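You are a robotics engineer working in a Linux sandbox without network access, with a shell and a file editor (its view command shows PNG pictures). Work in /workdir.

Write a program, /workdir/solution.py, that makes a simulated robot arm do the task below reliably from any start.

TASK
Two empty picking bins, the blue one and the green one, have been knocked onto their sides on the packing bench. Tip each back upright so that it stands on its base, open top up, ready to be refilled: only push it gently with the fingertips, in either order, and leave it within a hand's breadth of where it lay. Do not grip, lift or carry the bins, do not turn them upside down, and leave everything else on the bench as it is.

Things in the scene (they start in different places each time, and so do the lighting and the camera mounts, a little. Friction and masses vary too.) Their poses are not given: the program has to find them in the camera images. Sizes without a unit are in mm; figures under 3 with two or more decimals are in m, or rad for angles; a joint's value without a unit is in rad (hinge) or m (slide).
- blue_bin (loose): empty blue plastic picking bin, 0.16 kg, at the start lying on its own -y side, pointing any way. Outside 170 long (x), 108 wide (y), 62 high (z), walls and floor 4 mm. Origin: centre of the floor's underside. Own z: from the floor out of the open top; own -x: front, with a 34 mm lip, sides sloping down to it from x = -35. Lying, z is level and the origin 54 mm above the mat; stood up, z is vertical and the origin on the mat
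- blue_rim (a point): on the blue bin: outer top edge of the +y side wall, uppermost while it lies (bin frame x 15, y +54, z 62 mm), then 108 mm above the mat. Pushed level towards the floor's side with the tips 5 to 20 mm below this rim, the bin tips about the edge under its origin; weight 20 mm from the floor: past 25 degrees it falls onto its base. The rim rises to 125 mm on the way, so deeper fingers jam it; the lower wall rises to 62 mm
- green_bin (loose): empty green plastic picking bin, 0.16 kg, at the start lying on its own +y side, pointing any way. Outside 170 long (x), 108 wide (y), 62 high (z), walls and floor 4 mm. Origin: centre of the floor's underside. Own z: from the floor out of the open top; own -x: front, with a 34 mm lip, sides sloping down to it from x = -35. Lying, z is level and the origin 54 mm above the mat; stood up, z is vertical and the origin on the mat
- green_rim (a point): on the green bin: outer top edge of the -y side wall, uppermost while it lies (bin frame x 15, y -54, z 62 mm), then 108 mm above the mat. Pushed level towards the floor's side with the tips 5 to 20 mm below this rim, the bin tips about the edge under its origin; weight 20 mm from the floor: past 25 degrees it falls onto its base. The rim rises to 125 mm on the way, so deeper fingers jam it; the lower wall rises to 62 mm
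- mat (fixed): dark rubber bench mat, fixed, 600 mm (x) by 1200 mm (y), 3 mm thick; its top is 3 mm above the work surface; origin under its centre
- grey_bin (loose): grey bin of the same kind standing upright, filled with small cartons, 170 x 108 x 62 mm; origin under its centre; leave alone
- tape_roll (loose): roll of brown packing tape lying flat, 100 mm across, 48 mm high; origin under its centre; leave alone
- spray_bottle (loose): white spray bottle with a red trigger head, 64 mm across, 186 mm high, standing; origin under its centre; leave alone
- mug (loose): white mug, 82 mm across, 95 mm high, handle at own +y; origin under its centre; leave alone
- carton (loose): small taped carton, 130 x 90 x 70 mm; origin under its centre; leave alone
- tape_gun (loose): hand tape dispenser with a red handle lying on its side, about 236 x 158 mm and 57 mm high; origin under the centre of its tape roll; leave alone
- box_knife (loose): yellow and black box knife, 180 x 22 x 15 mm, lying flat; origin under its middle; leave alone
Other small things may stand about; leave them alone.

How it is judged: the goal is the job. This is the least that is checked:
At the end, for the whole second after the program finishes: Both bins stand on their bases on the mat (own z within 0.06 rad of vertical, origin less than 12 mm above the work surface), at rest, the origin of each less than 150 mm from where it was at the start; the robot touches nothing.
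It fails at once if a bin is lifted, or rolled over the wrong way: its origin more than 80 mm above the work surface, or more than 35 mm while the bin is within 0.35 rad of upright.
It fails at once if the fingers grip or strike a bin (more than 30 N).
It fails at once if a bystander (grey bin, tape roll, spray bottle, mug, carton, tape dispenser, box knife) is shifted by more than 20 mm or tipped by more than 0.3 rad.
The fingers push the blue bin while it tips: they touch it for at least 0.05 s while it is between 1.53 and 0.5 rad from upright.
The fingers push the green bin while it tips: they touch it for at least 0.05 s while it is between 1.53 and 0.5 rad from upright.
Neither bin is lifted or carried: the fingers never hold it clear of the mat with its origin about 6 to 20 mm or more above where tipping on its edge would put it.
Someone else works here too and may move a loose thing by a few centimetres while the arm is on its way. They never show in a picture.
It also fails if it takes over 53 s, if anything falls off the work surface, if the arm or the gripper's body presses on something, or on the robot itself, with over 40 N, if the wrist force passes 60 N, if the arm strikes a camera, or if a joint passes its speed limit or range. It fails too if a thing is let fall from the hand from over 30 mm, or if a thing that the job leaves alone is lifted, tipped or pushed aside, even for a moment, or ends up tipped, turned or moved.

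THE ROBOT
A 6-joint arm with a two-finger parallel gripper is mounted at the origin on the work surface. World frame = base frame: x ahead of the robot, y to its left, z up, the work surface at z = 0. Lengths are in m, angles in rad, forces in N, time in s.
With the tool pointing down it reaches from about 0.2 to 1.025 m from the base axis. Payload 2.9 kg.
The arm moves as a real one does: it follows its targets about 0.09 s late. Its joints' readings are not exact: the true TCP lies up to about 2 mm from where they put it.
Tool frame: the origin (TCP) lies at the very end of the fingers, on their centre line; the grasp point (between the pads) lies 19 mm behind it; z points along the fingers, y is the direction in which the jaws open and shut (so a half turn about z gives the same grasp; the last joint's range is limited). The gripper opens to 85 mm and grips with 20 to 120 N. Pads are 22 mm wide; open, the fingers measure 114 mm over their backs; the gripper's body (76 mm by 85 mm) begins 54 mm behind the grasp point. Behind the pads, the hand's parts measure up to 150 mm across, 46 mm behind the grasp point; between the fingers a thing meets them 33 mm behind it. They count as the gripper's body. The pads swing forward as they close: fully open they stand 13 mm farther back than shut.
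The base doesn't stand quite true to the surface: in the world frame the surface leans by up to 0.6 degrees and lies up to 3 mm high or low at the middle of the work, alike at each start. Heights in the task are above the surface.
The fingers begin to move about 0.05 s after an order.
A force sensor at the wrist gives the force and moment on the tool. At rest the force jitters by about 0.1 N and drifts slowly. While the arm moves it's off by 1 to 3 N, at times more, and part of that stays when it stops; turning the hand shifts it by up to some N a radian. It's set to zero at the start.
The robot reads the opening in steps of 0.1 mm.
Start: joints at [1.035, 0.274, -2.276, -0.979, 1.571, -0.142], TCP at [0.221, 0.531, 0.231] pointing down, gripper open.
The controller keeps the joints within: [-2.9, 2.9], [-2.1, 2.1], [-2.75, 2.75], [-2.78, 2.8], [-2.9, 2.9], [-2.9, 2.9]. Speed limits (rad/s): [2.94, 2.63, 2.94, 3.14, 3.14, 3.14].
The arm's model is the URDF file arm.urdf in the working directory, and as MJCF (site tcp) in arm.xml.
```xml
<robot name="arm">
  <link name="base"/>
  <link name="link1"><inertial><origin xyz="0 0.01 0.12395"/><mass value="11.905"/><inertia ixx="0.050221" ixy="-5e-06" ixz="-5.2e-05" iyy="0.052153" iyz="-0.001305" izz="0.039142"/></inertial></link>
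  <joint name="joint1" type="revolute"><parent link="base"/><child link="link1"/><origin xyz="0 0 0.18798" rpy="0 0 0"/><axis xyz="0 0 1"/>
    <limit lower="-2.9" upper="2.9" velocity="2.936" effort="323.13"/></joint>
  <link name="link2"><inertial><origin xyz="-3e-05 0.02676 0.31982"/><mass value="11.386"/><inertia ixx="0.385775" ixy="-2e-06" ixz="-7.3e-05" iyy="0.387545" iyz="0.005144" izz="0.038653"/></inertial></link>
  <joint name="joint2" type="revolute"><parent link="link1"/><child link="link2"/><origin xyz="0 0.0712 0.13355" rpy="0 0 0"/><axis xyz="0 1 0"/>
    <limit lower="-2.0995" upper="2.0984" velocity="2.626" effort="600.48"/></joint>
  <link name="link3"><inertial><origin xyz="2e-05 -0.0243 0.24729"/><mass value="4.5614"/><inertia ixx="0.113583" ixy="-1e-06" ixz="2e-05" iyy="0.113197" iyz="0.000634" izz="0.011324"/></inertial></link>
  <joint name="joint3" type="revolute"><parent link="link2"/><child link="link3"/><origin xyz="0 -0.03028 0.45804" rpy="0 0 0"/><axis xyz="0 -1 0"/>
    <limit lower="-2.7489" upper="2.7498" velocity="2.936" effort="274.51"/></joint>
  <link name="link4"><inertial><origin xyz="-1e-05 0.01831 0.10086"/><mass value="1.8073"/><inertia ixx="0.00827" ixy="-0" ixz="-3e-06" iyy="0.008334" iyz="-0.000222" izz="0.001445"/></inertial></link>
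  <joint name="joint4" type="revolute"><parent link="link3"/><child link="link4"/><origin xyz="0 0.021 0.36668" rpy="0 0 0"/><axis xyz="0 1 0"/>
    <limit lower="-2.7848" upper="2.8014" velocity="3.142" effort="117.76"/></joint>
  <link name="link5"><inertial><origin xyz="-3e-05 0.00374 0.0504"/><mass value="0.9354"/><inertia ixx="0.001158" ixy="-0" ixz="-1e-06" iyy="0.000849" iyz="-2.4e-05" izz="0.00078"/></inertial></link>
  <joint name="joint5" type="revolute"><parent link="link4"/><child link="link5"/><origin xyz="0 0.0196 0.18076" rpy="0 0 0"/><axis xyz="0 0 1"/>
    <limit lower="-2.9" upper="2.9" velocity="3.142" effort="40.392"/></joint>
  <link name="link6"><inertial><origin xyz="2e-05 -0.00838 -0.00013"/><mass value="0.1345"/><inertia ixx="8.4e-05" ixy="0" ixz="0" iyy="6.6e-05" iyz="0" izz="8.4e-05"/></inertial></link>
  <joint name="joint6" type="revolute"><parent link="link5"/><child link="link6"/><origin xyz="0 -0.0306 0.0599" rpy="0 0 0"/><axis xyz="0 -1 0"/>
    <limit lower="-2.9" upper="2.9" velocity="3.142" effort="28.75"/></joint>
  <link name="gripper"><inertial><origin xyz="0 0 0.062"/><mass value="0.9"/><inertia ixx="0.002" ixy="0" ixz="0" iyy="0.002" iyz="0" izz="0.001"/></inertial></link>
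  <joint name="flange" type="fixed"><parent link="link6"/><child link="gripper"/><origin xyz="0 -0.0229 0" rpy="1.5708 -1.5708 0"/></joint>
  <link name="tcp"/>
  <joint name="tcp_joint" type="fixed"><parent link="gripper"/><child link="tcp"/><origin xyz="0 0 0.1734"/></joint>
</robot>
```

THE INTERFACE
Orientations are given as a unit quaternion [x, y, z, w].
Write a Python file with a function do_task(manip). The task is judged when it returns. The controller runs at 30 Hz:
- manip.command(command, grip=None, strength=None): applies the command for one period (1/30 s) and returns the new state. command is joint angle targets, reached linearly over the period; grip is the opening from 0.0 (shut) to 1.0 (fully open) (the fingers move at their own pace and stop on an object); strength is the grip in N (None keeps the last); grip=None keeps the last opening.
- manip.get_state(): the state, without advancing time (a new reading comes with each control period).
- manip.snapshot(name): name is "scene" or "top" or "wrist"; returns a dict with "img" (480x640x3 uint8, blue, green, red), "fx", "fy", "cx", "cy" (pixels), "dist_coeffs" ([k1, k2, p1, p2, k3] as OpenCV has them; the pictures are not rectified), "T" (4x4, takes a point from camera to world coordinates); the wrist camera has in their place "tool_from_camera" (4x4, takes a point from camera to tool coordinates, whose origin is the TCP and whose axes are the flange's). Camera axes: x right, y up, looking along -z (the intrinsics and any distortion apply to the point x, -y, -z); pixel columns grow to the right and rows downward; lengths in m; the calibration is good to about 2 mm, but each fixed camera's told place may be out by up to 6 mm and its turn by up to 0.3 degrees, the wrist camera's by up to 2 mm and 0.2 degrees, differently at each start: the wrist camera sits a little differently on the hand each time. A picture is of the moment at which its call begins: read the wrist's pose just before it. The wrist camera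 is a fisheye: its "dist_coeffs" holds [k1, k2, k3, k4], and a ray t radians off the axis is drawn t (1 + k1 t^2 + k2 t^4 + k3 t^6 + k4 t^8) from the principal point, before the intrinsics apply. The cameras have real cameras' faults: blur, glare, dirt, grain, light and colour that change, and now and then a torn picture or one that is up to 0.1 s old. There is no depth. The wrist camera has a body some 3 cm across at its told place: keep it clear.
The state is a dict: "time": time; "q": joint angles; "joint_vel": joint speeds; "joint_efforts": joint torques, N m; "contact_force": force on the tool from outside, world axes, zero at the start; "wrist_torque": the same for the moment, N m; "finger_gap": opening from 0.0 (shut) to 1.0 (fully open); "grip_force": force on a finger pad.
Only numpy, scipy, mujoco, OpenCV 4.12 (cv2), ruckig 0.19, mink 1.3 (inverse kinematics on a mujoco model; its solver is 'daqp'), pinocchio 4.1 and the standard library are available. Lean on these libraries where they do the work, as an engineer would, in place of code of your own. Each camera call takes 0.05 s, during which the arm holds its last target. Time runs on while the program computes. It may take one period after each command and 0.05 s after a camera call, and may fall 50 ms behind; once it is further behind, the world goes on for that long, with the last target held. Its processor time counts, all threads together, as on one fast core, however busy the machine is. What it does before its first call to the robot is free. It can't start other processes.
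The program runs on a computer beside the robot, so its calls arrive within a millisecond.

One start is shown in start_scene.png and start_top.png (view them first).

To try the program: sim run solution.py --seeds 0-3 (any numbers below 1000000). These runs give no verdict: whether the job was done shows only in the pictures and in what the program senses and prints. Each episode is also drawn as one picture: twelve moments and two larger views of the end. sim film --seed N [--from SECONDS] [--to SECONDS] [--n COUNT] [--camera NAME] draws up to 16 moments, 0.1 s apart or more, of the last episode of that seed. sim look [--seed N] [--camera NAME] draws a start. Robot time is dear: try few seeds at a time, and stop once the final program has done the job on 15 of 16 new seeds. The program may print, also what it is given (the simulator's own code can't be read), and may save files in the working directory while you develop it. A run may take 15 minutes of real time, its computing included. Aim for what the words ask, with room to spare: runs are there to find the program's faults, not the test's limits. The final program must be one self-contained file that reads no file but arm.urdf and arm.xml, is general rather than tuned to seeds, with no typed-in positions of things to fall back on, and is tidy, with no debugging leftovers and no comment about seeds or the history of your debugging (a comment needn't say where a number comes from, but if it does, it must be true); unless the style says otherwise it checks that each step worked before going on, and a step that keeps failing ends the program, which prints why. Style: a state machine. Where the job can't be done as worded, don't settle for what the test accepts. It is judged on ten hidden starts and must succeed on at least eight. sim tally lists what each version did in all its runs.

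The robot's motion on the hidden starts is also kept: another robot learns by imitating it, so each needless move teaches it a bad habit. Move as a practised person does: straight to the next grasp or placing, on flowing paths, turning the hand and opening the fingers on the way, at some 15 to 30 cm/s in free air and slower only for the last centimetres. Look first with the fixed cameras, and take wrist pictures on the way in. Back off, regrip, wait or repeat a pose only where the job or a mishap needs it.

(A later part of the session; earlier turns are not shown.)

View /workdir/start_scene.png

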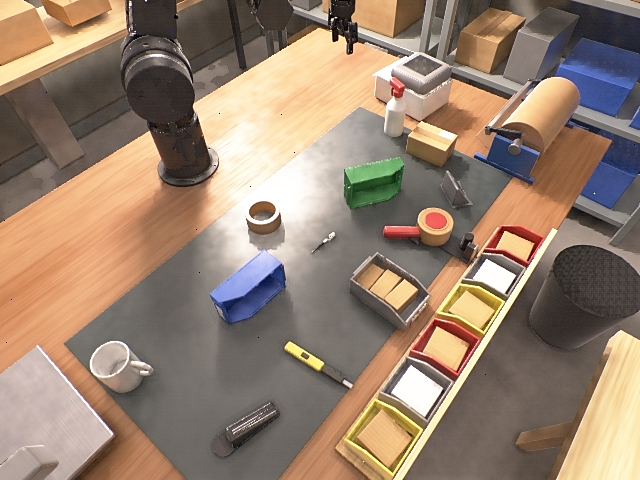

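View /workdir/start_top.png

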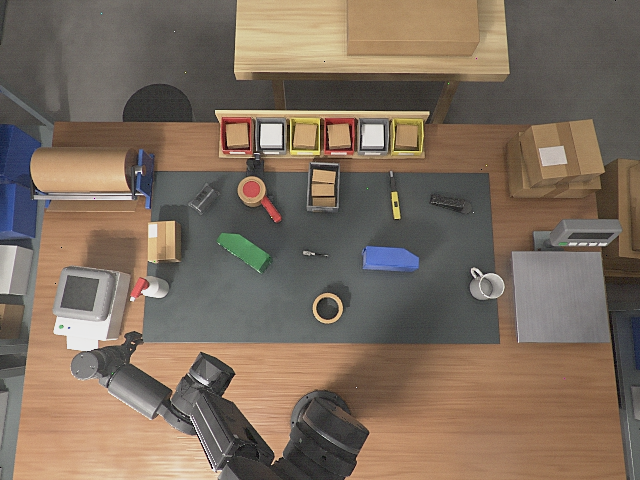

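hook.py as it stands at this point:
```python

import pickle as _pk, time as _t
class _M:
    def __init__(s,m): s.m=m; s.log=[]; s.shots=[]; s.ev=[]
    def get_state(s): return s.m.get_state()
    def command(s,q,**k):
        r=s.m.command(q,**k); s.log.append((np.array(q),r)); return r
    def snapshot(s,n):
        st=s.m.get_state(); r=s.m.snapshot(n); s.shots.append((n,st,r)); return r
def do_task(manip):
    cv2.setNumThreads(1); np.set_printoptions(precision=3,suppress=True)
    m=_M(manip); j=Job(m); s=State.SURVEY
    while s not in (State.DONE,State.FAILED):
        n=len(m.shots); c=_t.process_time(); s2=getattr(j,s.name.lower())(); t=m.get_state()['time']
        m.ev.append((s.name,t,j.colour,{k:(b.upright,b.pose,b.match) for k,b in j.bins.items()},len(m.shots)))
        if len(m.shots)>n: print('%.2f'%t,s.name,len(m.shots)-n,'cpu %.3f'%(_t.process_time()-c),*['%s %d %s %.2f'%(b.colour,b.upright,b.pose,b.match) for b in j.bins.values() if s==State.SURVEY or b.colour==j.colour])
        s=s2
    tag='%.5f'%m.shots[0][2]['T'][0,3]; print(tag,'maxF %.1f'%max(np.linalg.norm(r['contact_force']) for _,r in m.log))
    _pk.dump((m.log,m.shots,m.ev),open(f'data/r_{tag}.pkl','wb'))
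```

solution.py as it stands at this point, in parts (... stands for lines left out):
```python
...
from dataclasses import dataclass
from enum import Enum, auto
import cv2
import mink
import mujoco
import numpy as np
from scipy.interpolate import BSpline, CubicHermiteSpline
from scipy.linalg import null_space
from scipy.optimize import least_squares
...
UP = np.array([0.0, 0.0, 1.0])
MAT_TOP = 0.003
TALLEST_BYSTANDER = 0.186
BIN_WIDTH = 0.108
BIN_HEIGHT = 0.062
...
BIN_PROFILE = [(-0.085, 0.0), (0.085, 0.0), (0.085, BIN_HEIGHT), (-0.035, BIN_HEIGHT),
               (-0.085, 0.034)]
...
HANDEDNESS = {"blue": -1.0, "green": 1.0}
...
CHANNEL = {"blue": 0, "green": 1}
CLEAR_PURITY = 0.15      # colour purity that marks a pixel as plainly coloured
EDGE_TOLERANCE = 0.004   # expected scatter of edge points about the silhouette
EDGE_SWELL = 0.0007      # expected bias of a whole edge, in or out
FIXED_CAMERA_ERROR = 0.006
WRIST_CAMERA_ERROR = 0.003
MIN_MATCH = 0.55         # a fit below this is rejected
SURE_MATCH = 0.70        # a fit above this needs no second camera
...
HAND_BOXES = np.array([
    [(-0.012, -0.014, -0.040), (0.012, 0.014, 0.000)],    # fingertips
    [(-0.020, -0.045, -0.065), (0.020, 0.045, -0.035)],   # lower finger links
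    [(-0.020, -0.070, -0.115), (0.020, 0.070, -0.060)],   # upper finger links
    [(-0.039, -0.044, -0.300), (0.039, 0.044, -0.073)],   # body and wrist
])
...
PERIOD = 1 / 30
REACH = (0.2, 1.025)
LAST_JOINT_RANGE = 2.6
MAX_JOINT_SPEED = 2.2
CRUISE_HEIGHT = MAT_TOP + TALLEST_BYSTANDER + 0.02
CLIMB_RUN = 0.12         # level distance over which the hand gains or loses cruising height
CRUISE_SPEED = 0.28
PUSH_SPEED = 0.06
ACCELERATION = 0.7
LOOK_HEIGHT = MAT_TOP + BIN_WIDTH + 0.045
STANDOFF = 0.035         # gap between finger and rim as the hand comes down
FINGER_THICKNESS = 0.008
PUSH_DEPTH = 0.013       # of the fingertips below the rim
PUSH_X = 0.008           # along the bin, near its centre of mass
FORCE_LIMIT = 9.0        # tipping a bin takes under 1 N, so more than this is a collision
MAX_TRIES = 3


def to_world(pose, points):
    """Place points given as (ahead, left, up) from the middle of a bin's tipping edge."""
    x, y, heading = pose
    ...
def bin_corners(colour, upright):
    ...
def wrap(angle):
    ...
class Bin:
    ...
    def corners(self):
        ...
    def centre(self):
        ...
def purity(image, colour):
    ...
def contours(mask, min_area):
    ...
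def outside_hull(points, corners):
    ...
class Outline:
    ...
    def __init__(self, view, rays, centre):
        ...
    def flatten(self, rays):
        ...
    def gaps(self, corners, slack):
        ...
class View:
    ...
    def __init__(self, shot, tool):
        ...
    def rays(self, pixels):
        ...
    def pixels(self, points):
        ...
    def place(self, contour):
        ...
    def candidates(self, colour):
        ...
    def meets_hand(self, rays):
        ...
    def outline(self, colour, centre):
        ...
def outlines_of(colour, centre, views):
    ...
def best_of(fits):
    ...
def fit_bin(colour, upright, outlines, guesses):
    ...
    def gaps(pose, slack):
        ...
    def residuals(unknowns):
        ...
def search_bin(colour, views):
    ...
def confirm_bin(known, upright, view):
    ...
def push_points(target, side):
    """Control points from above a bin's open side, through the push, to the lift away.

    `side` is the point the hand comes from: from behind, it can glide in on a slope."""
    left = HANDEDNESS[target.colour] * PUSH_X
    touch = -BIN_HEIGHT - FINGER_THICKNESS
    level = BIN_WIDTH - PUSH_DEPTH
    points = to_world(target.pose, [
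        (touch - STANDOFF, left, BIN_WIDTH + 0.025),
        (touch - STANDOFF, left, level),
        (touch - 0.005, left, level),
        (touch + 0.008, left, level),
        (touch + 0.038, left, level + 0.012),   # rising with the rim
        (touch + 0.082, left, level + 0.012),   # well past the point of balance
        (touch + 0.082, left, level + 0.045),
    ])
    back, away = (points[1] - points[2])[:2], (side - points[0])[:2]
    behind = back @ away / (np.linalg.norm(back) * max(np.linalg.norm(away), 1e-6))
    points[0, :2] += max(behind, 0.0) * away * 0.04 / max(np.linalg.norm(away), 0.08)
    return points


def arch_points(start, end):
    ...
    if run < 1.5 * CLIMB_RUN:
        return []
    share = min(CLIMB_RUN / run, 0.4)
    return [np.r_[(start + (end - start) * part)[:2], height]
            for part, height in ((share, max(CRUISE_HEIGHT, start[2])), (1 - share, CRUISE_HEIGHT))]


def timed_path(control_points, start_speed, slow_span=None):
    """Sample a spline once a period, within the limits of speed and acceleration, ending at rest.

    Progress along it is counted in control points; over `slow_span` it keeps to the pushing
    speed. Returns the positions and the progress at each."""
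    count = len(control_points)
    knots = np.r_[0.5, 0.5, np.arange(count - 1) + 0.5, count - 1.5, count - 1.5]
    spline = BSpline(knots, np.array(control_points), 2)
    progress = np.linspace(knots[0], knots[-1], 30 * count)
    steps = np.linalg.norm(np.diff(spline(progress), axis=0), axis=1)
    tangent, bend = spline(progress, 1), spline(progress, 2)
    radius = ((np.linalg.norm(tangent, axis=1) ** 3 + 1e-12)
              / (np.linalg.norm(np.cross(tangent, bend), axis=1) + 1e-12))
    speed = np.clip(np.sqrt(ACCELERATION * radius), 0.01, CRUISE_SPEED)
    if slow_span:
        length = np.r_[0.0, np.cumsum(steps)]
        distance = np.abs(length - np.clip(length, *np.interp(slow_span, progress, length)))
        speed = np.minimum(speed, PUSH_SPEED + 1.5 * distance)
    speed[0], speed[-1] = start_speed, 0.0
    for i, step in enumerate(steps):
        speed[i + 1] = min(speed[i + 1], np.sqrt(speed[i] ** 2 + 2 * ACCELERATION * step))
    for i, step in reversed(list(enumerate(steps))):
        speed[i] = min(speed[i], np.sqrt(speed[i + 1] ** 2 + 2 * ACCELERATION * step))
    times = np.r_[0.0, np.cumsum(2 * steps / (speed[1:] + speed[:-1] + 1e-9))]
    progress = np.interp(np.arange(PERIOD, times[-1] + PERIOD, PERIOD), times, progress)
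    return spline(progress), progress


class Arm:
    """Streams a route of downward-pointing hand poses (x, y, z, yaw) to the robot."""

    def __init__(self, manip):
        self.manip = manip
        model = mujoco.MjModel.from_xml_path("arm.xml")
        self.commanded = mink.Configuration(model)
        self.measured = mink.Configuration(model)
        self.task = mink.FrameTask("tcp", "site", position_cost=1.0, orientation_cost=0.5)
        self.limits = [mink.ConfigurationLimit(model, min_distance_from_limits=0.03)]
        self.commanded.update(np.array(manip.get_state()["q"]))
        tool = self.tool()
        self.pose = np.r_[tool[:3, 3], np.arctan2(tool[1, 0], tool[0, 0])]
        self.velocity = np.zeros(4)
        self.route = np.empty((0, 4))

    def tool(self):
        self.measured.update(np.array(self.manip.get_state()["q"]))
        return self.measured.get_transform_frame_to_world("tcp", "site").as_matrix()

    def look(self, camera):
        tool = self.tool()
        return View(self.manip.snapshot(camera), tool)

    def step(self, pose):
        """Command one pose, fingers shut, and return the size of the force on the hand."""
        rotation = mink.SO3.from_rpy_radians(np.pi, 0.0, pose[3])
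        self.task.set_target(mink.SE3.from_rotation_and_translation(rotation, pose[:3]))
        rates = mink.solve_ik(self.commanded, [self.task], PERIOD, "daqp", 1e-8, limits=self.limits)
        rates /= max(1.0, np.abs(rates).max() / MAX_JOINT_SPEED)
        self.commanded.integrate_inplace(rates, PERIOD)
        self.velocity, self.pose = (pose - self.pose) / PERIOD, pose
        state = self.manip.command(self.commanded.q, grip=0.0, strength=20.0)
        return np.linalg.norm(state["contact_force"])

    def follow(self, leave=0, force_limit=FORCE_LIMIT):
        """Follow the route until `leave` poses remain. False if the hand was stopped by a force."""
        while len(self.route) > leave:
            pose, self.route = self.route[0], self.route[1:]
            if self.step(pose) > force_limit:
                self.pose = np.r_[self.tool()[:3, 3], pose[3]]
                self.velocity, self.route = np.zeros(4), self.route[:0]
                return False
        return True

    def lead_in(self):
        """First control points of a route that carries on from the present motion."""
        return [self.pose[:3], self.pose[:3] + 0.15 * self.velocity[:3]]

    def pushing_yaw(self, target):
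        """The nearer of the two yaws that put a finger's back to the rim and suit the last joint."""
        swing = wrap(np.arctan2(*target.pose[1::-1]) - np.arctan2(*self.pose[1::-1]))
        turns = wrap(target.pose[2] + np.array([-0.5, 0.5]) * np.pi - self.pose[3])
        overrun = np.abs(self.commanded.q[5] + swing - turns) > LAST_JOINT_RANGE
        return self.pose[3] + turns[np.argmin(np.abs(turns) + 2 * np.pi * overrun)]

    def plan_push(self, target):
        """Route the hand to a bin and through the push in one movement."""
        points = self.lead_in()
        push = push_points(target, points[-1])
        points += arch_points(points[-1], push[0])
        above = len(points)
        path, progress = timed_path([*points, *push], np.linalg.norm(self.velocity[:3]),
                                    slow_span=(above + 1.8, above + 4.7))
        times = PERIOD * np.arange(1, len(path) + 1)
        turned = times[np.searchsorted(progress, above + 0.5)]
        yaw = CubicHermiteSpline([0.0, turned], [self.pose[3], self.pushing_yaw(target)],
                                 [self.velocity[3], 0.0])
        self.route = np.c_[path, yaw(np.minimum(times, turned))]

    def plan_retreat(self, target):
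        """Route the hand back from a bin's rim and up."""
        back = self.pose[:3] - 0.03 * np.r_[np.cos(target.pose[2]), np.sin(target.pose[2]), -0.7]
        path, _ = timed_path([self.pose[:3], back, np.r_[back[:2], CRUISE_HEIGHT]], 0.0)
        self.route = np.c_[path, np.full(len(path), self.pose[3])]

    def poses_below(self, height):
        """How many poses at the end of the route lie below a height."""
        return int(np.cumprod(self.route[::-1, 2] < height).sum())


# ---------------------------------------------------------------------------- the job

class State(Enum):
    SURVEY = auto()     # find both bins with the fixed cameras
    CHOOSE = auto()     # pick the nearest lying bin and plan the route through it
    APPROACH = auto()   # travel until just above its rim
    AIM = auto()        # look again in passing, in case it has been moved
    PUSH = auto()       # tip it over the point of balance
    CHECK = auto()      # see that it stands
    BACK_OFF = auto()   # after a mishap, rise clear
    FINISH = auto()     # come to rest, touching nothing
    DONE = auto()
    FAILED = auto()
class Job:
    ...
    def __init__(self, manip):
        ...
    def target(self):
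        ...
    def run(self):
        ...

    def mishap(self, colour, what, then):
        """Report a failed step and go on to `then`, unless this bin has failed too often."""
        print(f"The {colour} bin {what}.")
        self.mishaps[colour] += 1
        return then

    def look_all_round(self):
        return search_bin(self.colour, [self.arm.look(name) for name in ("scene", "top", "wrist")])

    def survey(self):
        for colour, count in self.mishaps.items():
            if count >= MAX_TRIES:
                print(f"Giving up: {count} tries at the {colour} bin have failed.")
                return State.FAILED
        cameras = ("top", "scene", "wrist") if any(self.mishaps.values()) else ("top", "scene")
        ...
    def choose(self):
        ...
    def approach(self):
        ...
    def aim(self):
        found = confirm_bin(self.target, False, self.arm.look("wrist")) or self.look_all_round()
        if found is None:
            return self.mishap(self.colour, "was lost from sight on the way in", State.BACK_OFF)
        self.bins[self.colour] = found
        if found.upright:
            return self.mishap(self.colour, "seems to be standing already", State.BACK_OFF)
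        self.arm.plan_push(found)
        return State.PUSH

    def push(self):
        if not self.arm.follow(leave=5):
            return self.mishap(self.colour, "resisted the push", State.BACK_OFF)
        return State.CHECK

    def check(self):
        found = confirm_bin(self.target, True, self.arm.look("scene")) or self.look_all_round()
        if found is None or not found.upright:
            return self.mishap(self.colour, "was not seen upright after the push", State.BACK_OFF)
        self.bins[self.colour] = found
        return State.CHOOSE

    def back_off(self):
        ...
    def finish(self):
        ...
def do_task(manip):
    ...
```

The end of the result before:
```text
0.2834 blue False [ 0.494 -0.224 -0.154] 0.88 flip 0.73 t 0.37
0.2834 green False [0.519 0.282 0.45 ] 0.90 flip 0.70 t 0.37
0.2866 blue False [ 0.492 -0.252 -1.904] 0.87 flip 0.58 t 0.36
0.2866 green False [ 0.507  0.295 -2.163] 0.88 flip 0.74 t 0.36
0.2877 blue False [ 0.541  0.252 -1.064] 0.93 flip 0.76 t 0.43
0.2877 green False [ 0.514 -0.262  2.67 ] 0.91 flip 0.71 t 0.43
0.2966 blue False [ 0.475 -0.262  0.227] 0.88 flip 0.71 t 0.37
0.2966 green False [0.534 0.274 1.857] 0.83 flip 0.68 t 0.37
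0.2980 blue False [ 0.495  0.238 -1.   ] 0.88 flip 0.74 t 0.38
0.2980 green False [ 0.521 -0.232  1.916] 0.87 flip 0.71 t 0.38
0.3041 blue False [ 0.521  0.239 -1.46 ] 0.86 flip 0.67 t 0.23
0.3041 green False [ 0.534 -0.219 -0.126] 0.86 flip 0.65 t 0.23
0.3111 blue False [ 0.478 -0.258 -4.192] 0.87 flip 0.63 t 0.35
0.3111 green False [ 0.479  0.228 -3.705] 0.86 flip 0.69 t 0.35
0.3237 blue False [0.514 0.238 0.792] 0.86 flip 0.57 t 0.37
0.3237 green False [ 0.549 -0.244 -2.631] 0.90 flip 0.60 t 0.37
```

```bash
cd /workdir; cat solution.py hook.py > dev.py; sim run dev.py --seeds 0-1
```

```text
seed 0: ran (10.18 s, 0.18 s of it while the program computed)
  peaks (forces smoothed over 0.04 s; joint_speed as a share of its limit): {'wrist_N': 1.68, 'joint_speed': 0.48}
  printed:
    0.28 SURVEY 2 cpu 0.271 blue 0 [ 0.521  0.239 -1.46 ] 0.86 green 0 [ 0.534 -0.219 -0.126] 0.86
    1.60 AIM 1 cpu 0.013 blue 0 [ 0.515  0.238 -1.38 ] 0.88
    4.32 CHECK 1 cpu 0.013 blue 1 [ 0.512  0.232 -1.438] 0.77
    6.03 AIM 1 cpu 0.015 green 0 [ 0.531 -0.224 -0.169] 0.81
    8.72 CHECK 1 cpu 0.020 green 1 [ 0.535 -0.216 -0.15 ] 0.78
    Both bins stand upright.
    0.30415 maxF 3.0
seed 1: ran (10.43 s, 0.3 s of it while the program computed)
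  peaks (forces smoothed over 0.04 s; joint_speed as a share of its limit): {'wrist_N': 1.52, 'joint_speed': 0.56}
  printed:
    0.40 SURVEY 2 cpu 0.401 blue 0 [ 0.492 -0.252 -1.904] 0.87 green 0 [ 0.507  0.295 -2.163] 0.88
    1.98 AIM 1 cpu 0.014 green 0 [ 0.512  0.289 -2.104] 0.85
    4.67 CHECK 1 cpu 0.011 green 1 [ 0.512  0.284 -2.186] 0.88
    6.22 AIM 1 cpu 0.016 blue 0 [ 0.495 -0.255 -1.927] 0.84
    8.97 CHECK 1 cpu 0.013 blue 1 [ 0.494 -0.258 -1.871] 0.91
    Both bins stand upright.
    0.28660 maxF 3.2
seed 0 drawn, picture: /workdir/pics/film_10_0.png
seed 1 drawn, picture: /workdir/pics/film_10_1.png
2 run
```

View /workdir/pics/film_10_0.png

```bash
cd /workdir; sim film --seed 1 --from 6.4 --to 9.1 --n 12 --camera scene;  sim film --seed 1 --from 6.2 --to 9.1 --n 12 --camera wrist; python -c "import matplotlib"
```

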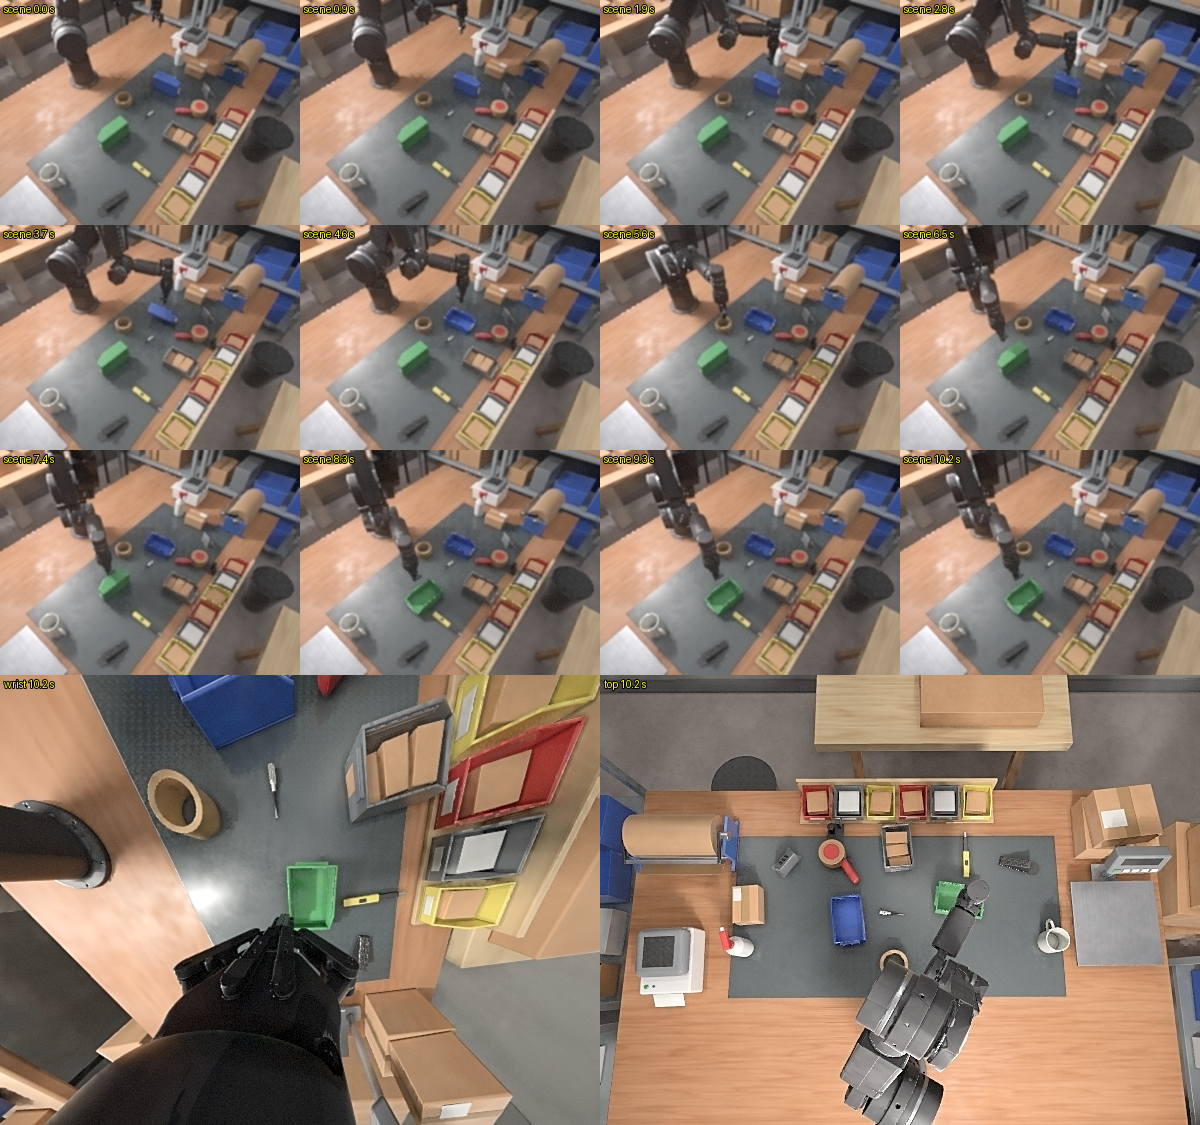

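```text
picture: /workdir/pics/part_0_1.png
picture: /workdir/pics/part_1_1.png
Traceback (most recent call last):
  File "<string>", line 1, in <module>
    import matplotlib
ModuleNotFoundError: No module named 'matplotlib'
```

View /workdir/pics/part_1_1.png

```bash
cd /workdir; cat > traj.py <<'E'
import pickle,sys
from solution import *
log,shots,ev=pickle.load(open(f'data/r_{sys.argv[1]}.pkl','rb'))
c=mink.Configuration(mujoco.MjModel.from_xml_path('arm.xml'))
def fk(q): c.update(q); return c.get_transform_frame_to_world('tcp','site').as_matrix()
t=np.array([r['time'] for _,r in log]);P=np.array([fk(r['q'])[:3,3] for _,r in log]);F=np.array([r['contact_force'] for _,r in log])
v=np.linalg.norm(np.diff(P,axis=0),axis=1)/np.diff(t)
im=np.full((900,1400,3),255,np.uint8)
def pl(x,y,col): cv2.polylines(im,[np.c_[x,y].astype(np.int32)],False,col,1,cv2.LINE_AA)
k=1380/t[-1]
for g in(0,.1,.2,.3): pl([0,1400],[400-g*1000]*2,(200,)*3)
for g in range(int(t[-1])+1): pl([g*k]*2,[0,400],(200,)*3)
pl(t[1:]*k,400-v*1000,(0,0,0)); pl(t*k,400-P[:,2]*1000,(255,0,0)); pl(t*k,400-np.linalg.norm(F,axis=1)*20,(0,0,255)); pl(t*k,400-100*np.abs([r['joint_vel'][5] for _,r in log]),(0,160,0))
pl(480-P[:,1]*800,1000-P[:,0]*800,(0,0,0)); pl(1100-P[:,1]*700,880-P[:,2]*700,(255,0,0))
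cv2.imwrite('m.png',im)
E
python traj.py 0.28660
```

View /workdir/m.png

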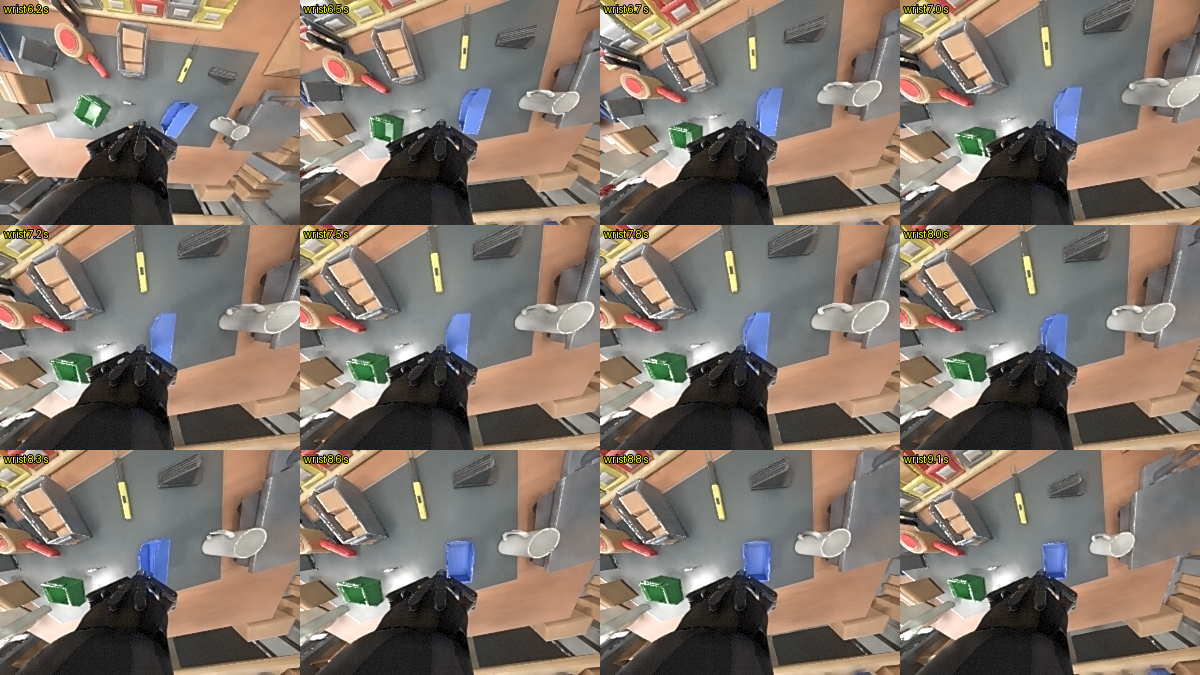

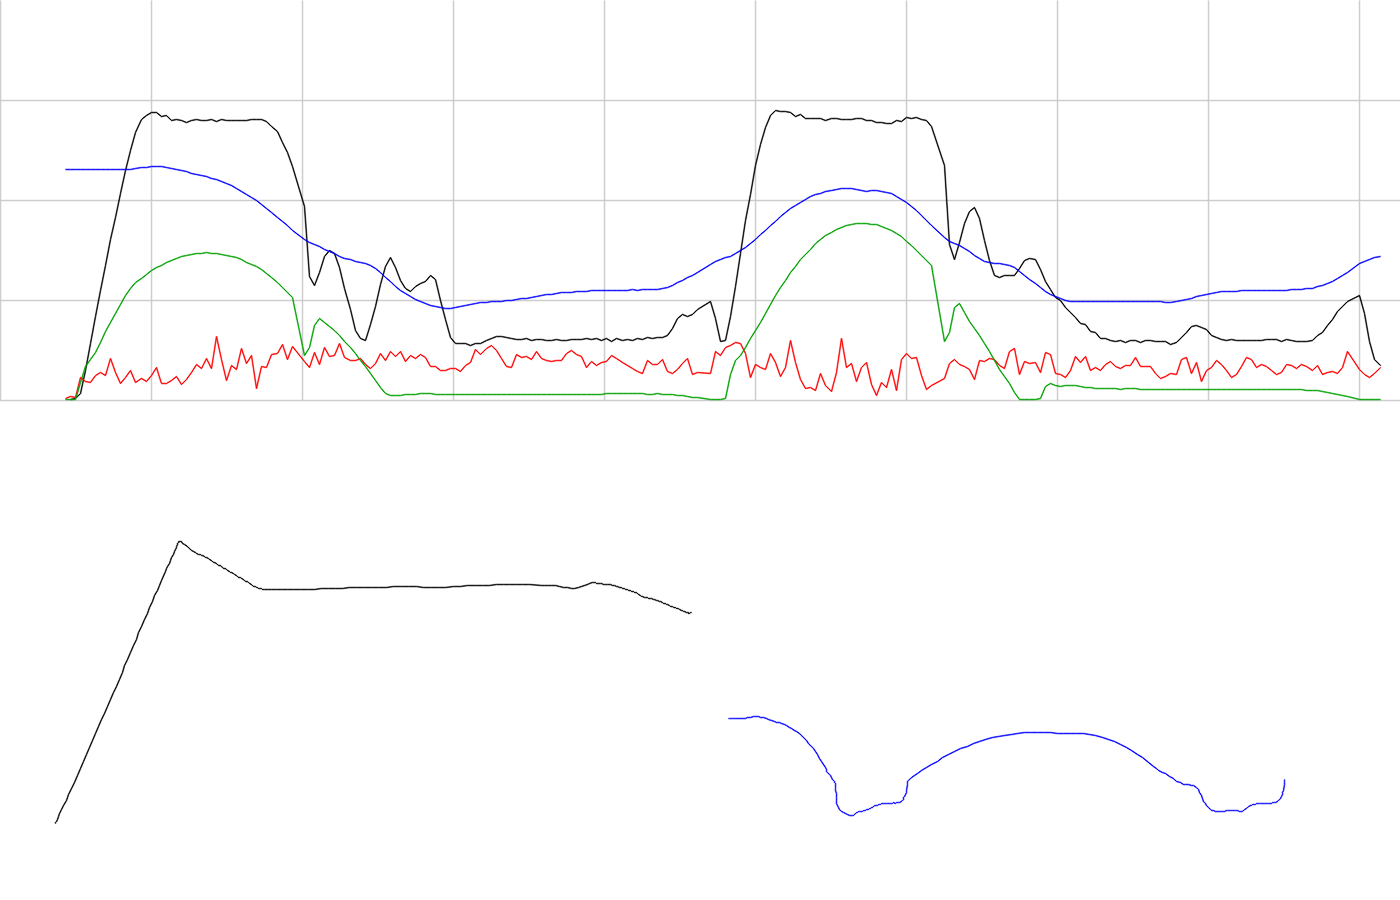

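```bash
cd /workdir; python - <<'E'
s=open('solution.py').read()
def R(a,b):
    global s
    assert s.count(a)==1,a
    s=s.replace(a,b)
R('''    knots = np.r_[0.5, 0.5, np.arange(count - 1) + 0.5, count - 1.5, count - 1.5]
    spline = BSpline(knots, np.array(control_points), 2)''','''    knots = np.clip(np.arange(-2.0, count + 2), 1, count - 2)
    spline = BSpline(knots, np.array(control_points), 3)''')
R("BIN_WIDTH + 0.025),","BIN_WIDTH + 0.030),")
R('''(touch + 0.082, left, level + 0.012),''','''(touch + 0.088, left, level + 0.012),''')
R('''(touch + 0.082, left, level + 0.045),''','''(touch + 0.095, left, level + 0.040),''')
R("BIN_WIDTH + 0.045","BIN_WIDTH + 0.035")
R("np.sqrt(ACCELERATION * radius)","np.sqrt(CORNERING * radius)")
R("ACCELERATION = 0.7\n","ACCELERATION = 0.6       # along the path\nCORNERING = 1.0          # acceleration across the path\n")
R("PUSH_SPEED + 1.5 * distance","PUSH_SPEED + 1.3 * distance")
R("slow_span=None","slow_from=None")
R("over `slow_span` it keeps","from `slow_from` on it keeps")
R('''    if slow_span:''','''    if slow_from is not None:''')
R("np.abs(length - np.clip(length, *np.interp(slow_span, progress, length)))","np.maximum(np.interp(slow_from, progress, length) - length, 0.0)")
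R("slow_span=(above + 1.8, above + 4.7)","slow_from=above + 1.8")
R("follow(leave=5)","follow(leave=LIFT_PERIODS)")
R("FORCE_LIMIT = 9","LIFT_PERIODS = 7         # the end of a push's route, in which the hand only lifts away\nFORCE_LIMIT = 9")
R('''    def plan_retreat(''','''    def adjust(self, old, new):
        """Ease the route over from one estimate of a bin's pose to a slightly different one."""
        turn = wrap(new[2] - old[2])
        offsets = self.route[:, :3] - (old[0], old[1], MAT_TOP)
        moved = np.c_[to_world((new[0], new[1], turn), offsets), self.route[:, 3] + turn]
        part = np.minimum(PERIOD * np.arange(1, len(moved) + 1) / ADJUST_TIME, 1.0)[:, None]
        self.route = self.route + part ** 2 * (3 - 2 * part) * (moved - self.route)

    def plan_retreat(''')
R("STANDOFF = ","ADJUST_TIME = 0.5        # over which a small correction of aim is blended in\nSTANDOFF = ")
R('''                self.velocity, self.route = np.zeros(4), self.route[:0]
                return False
        return True
''','''                self.halt()
                return False
        return True

    def halt(self):
        self.velocity, self.route = np.zeros(4), self.route[:0]
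''')
R('''    def look_all_round(self):
''','''    def look_all_round(self):
        """Stop and search for the target with all three cameras."""
        self.arm.halt()
''')
R('''        found = confirm_bin(self.target, False, self.arm.look("wrist")) or self.look_all_round()
        if found is None:
            return self.mishap(self.colour, "was lost from sight on the way in", State.BACK_OFF)
        self.bins[self.colour] = found
        if found.upright:
            return self.mishap(self.colour, "seems to be standing already", State.BACK_OFF)
        self.arm.plan_push(found)
        return State.PUSH
''','''        found = self.glance(("wrist", "scene"), upright=False)
        if found is None:
            return State.REFIND
        self.arm.adjust(self.target.pose, found.pose)
        self.bins[self.colour] = found
        return State.PUSH

    def refind(self):
        found = self.look_all_round()
        if found is None or found.upright:
            return self.mishap(self.colour, "was not seen lying on the way in", State.BACK_OFF)
        self.bins[self.colour] = found
        self.arm.plan_push(found)
        return State.PUSH
''')
R('''    def look_all_round(''','''    def glance(self, cameras, upright):
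        """Confirm the target's state in passing, with the first camera that can."""
        for camera in cameras:
            if found := confirm_bin(self.target, upright, self.arm.look(camera)):
                return found
        return None

    def look_all_round(''')
R('confirm_bin(self.target, True, self.arm.look("scene")) or','self.glance(("scene", "wrist"), upright=True) or')
R("    PUSH = auto() ","    REFIND = auto()     # it has been moved: find it and plan afresh\n    PUSH = auto() ")
open('solution.py','w').write(s)
E
cat > ov.py <<'E'
import pickle,sys,glob,os
from solution import *
c=mink.Configuration(mujoco.MjModel.from_xml_path('arm.xml'))
def fk(q): c.update(q); return c.get_transform_frame_to_world('tcp','site').as_matrix()
tiles=[]
for tag in sys.argv[1:]:
    log,shots,ev=pickle.load(open(f'data/r_{tag}.pkl','rb')); n0=0
    for name,t,col,bins,n1 in ev:
        for cam,st,sh in shots[n0:n1] if name!='SURVEY' else []:
            v=View(sh,fk(st['q'])); b=Bin(col,*bins[col]); u,w=v.pixels(b.centre[None])[0].astype(int); h=75;k=2.5
            im=cv2.resize(cv2.getRectSubPix(sh['img'],(2*h,2*h),(u-.5,w-.5)),None,fx=k,fy=k,interpolation=cv2.INTER_CUBIC)
            T=lambda p:((p-(u-h,w-h)+.5)*k).astype(np.int32); C=b.corners
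            for i in range(10):
                for j in((i+2)%10,i^1): cv2.polylines(im,[T(v.pixels(np.linspace(C[i],C[j],8)))],False,(0,0,255))
            o=v.outline(col,b.centre)
            if o:
                for p in T(v.pixels(o.origin+np.c_[o.points,np.full(len(o.points),o.range)]@o.axes.T)): cv2.circle(im,tuple(map(int,p)),1,(0,255,255),-1)
            cv2.putText(im,f'{tag} {name} {cam}',(4,16),0,.5,(255,255,255)); tiles.append(im)
        n0=n1
while len(tiles)%5: tiles.append(tiles[0]*0)
cv2.imwrite('o.png',np.vstack([np.hstack(tiles[i:i+5]) for i in range(0,len(tiles),5)]))
E
cat solution.py hook.py > dev.py; sim run dev.py --seeds 2-7
```

```text
seed 2: ran (11.01 s, 0.33 s of it while the program computed)
  peaks (forces smoothed over 0.04 s; joint_speed as a share of its limit): {'wrist_N': 1.28, 'joint_speed': 0.18}; upsets: ['blue_bin was moved 19 mm at 1.7 s']
  printed:
    0.42 SURVEY 2 cpu 0.425 blue 0 [ 0.495  0.238 -1.   ] 0.88 green 0 [ 0.521 -0.232  1.916] 0.87
    1.71 AIM 1 cpu 0.013 blue 0 [ 0.489  0.237 -0.988] 0.96
    4.54 CHECK 2 cpu 0.029 blue 1 [ 0.514  0.217 -0.962] 0.94
    6.83 AIM 1 cpu 0.012 green 0 [ 0.517 -0.235  1.924] 0.91
    9.47 CHECK 1 cpu 0.011 green 1 [ 0.512 -0.22   1.914] 0.91
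    Both bins stand upright.
    0.29802 maxF 3.5
seed 3: ran (12.37 s, 0.57 s of it while the program computed)
  peaks (forces smoothed over 0.04 s; joint_speed as a share of its limit): {'wrist_N': 1.16, 'joint_speed': 0.2}; upsets: ['blue_bin was moved 25 mm at 6.4 s']
  printed:
    0.39 SURVEY 2 cpu 0.381 blue 0 [ 0.478 -0.258 -4.192] 0.87 green 0 [ 0.479  0.228 -3.705] 0.86
    2.54 AIM 1 cpu 0.011 green 0 [ 0.477  0.233 -3.683] 0.95
    5.19 CHECK 1 cpu 0.011 green 1 [ 0.464  0.232 -3.735] 0.85
    7.69 AIM 2 cpu 0.026 blue 0 [ 0.478 -0.258 -4.192] 0.87
    8.12 REFIND 3 cpu 0.381 blue 0 [ 0.468 -0.24   2.165] 0.77
    10.84 CHECK 1 cpu 0.011 blue 1 [ 0.463 -0.228  2.114] 0.93
    Both bins stand upright.
    0.31105 maxF 2.2
seed 4: ran (11.78 s, 0.78 s of it while the program computed)
  peaks (forces smoothed over 0.04 s; joint_speed as a share of its limit): {'wrist_N': 4.64, 'joint_speed': 0.26}
  printed:
    0.46 SURVEY 2 cpu 0.465 blue 0 [ 0.541  0.252 -1.064] 0.93 green 0 [ 0.514 -0.262  2.67 ] 0.91
    1.84 AIM 1 cpu 0.012 blue 0 [ 0.545  0.255 -1.057] 0.95
    5.25 CHECK 5 cpu 0.565 blue 1 [ 0.561  0.218 -1.011] 0.74
    7.63 AIM 1 cpu 0.011 green 0 [ 0.521 -0.262  2.714] 0.92
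    10.25 CHECK 1 cpu 0.013 green 1 [ 0.508 -0.26   2.642] 0.81
    Both bins stand upright.
    0.28765 maxF 5.3
seed 5: ran (11.87 s, 0.3 s of it while the program computed)
  peaks (forces smoothed over 0.04 s; joint_speed as a share of its limit): {'wrist_N': 1.49, 'joint_speed': 0.46}
  printed:
    0.40 SURVEY 2 cpu 0.390 blue 0 [ 0.475 -0.262  0.227] 0.88 green 0 [0.534 0.274 1.857] 0.83
    2.52 AIM 1 cpu 0.011 green 0 [0.535 0.275 1.887] 0.91
    5.17 CHECK 1 cpu 0.012 green 1 [0.526 0.295 1.891] 0.78
    7.68 AIM 1 cpu 0.011 blue 0 [ 0.475 -0.259  0.196] 0.88
    10.33 CHECK 1 cpu 0.012 blue 1 [ 0.501 -0.26   0.201] 0.87
    Both bins stand upright.
    0.29657 maxF 2.3
seed 6: ran (11.16 s, 0.33 s of it while the program computed)
  peaks (forces smoothed over 0.04 s; joint_speed as a share of its limit): {'wrist_N': 2.0, 'joint_speed': 0.45}
  printed:
    0.42 SURVEY 2 cpu 0.403 blue 0 [0.514 0.238 0.792] 0.86 green 0 [ 0.549 -0.244 -2.631] 0.90
    2.34 AIM 1 cpu 0.013 blue 0 [0.514 0.243 0.762] 0.88
    4.99 CHECK 1 cpu 0.011 blue 1 [0.535 0.255 0.816] 0.88
    6.97 AIM 1 cpu 0.012 green 0 [ 0.552 -0.245 -2.601] 0.72
    9.62 CHECK 1 cpu 0.010 green 1 [ 0.538 -0.246 -2.624] 0.90
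    Both bins stand upright.
    0.32373 maxF 3.5
seed 7: ran (11.07 s, 0.27 s of it while the program computed)
  peaks (forces smoothed over 0.04 s; joint_speed as a share of its limit): {'wrist_N': 1.39, 'joint_speed': 0.39}
  printed:
    0.37 SURVEY 2 cpu 0.349 blue 0 [ 0.494 -0.224 -0.154] 0.88 green 0 [0.519 0.282 0.45 ] 0.90
    1.98 AIM 1 cpu 0.011 green 0 [0.518 0.281 0.396] 0.88
    4.63 CHECK 1 cpu 0.012 green 1 [0.541 0.297 0.405] 0.86
    6.88 AIM 1 cpu 0.013 blue 0 [ 0.493 -0.223 -0.224] 0.87
    9.53 CHECK 1 cpu 0.011 blue 1 [ 0.503 -0.226 -0.145] 0.92
    Both bins stand upright.
    0.28343 maxF 2.4
seed 2 drawn, picture: /workdir/pics/film_16_2.png
seed 3 drawn, picture: /workdir/pics/film_16_3.png
seed 4 drawn, picture: /workdir/pics/film_16_4.png
seed 5 drawn, picture: /workdir/pics/film_16_5.png
seed 6 drawn, picture: /workdir/pics/film_16_6.png
seed 7 drawn, picture: /workdir/pics/film_16_7.png
6 run
```

```bash
cd /workdir; cat > frc.py <<'E'
import pickle,sys
from solution import *
np.set_printoptions(precision=1,suppress=True)
c=mink.Configuration(mujoco.MjModel.from_xml_path('arm.xml'))
def fk(q): c.update(q); return c.get_transform_frame_to_world('tcp','site').as_matrix()
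log,shots,ev=pickle.load(open(f'data/r_{sys.argv[1]}.pkl','rb'))
for a,b in zip(ev,ev[1:]):
    if b[0]=='PUSH':
        p=b[3][b[2]][1]; A=to_world((0,0,p[2]),np.eye(3))-(0,0,MAT_TOP); print(b[2])
        for q,r in [x for x in log if a[1]<x[1]['time']<=b[1]][::3]:
            T=fk(r['q']);print('%.2f'%r['time'],A@(T[:3,3]-(p[0],p[1],MAT_TOP))*1000,A@r['contact_force'],'%.0f'%(A[0]@T[:3,1]))
E
python frc.py 0.28765; sim film --seed 4 --from 2.7 --to 4.3 --n 16 --camera wrist; python ov.py 0.28765 0.31105 0.29657
```

View /workdir/o.png

```text
blue
1.88 [-154.1  -37.9  148.9] [ 0.5  1.3 -1.2] 1
1.98 [-146.3  -33.9  141.9] [-0.9  0.3  0.5] 1
2.08 [-136.3  -26.3  134. ] [-0.4  1.2  1. ] 1
2.17 [-126.5  -20.6  123.5] [-0.4  0.4  0.8] 1
2.27 [-118.   -16.   113.7] [-1.   0.1 -0.6] 1
2.38 [-110.4  -12.4  105.9] [-0.2  0.9 -0.3] 1
2.48 [-103.1  -10.2  100.2] [-0.4  0.6  0. ] 1
2.58 [-95.7  -9.2  96.7] [-0.6  0.7 -0.3] 1
2.67 [-88.6  -8.5  95.4] [-0.5  0.5  0.3] 1
2.77 [-82.1  -7.7  95.5] [-0.8  0.1  0.3] 1
2.88 [-76.1  -7.2  95.7] [-0.8  0.5 -0.2] 1
2.98 [-70.2  -6.8  95.8] [-1.4  0.7 -0. ] 1
3.08 [-64.1  -6.6  95.8] [-1.2  0.5  0.5] 1
3.17 [-58.2  -6.4  95.8] [-1.3  0.6  0.9] 1
3.27 [-52.5  -7.1  96. ] [-0.7  1.   0.1] 1
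3.38 [-46.7  -6.8  99. ] [-0.8  1.3  0.2] 1
3.48 [-40.8  -6.4 102.2] [-0.5  0.9 -0.1] 1
3.58 [-35.   -6.8 104.1] [-1.6  1.2  2.9] 1
3.67 [-29.2  -7.5 104.8] [-2.3  0.4  2.7] 1
3.77 [-23.4  -7.9 105.3] [-2.6  0.7  4.1] 1
3.88 [-17.5  -8.4 105.5] [-2.7  0.7  3.6] 1
3.98 [-11.6  -9.  105.8] [-2.1  0.3  4.4] 1
4.08 [ -5.8  -9.9 106.1] [-1.   0.5 -0.2] 1
4.17 [ -0.2 -10.8 107. ] [ 0.1 -0.2  0.1] 1
4.28 [  5.4 -11.2 108.9] [-0.5  0.4 -0.9] 1
4.38 [ 10.9  -9.9 112.6] [-0.5  0.4 -0.3] 1
4.47 [ 15.7  -8.8 117.1] [-0.7  0.5 -0.4] 1
4.58 [ 19.6  -8.4 122.1] [-1.1  0.8 -0.3] 1
green
7.67 [-83.5  -4.9 146.9] [-0.5 -0.2 -0.6] -1
7.77 [-87.9   0.4 140.5] [-0.5 -0.3  0.7] -1
7.87 [-94.    5.8 131.6] [-0.8 -1.   1. ] -1
7.97 [-99.4   9.  120. ] [-0.4 -0.5 -0.1] -1
8.07 [-101.3    9.5  108.4] [-0.4  0.3 -0.7] -1
8.17 [-101.9    9.6  101.7] [-1.3  0.2 -0.2] -1
8.27 [-96.4   8.7  97.8] [-0.8 -0.5  1.2] -1
8.37 [-85.6   7.1  92.3] [ 0.6 -0.6 -0.3] -1
8.47 [-77.3   6.8  89.2] [ 0.8 -0.5 -0.5] -1
8.57 [-72.5   7.4  91.2] [-0.3 -0.2 -0.8] -1
8.67 [-67.7   7.8  94. ] [-1.1 -0.6  0.2] -1
8.77 [-61.8   7.9  96. ] [-0.8 -0.6  0.1] -1
8.87 [-55.9   8.   97.7] [-0.4 -0.2  0.2] -1
8.97 [-50.2   8.   99.7] [-1.  -0.7 -0.1] -1
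9.07 [-44.6   8.  101.5] [-0.3 -0.4  0.3] -1
9.17 [-38.8   8.  103. ] [-0.  -0.2  0.9] -1
9.27 [-32.8   8.  104. ] [-0.8  0.  -0. ] -1
9.37 [-26.8   8.  104.8] [-0.3 -0.4  0.3] -1
9.47 [-20.8   8.  105.4] [-0.7 -0.4  0.3] -1
9.57 [-14.8   8.  106. ] [-0.4  0.2  0.4] -1
9.67 [ -8.8   8.  106.6] [-0.7 -0.6  0.4] -1
9.77 [ -2.9   8.  107.7] [-0.2 -0.2  0.2] -1
9.87 [  2.9   8.  109.4] [-0.1  0.2  0.2] -1
9.97 [  8.4   8.  111.8] [-0.5  0.3 -0. ] -1
10.07 [ 13.4   8.  115.2] [ 0.1 -0.  -0.5] -1
10.17 [ 16.6   8.2 120.5] [-0.2 -0.1  0.1] -1
picture: /workdir/pics/part_2_4.png
```

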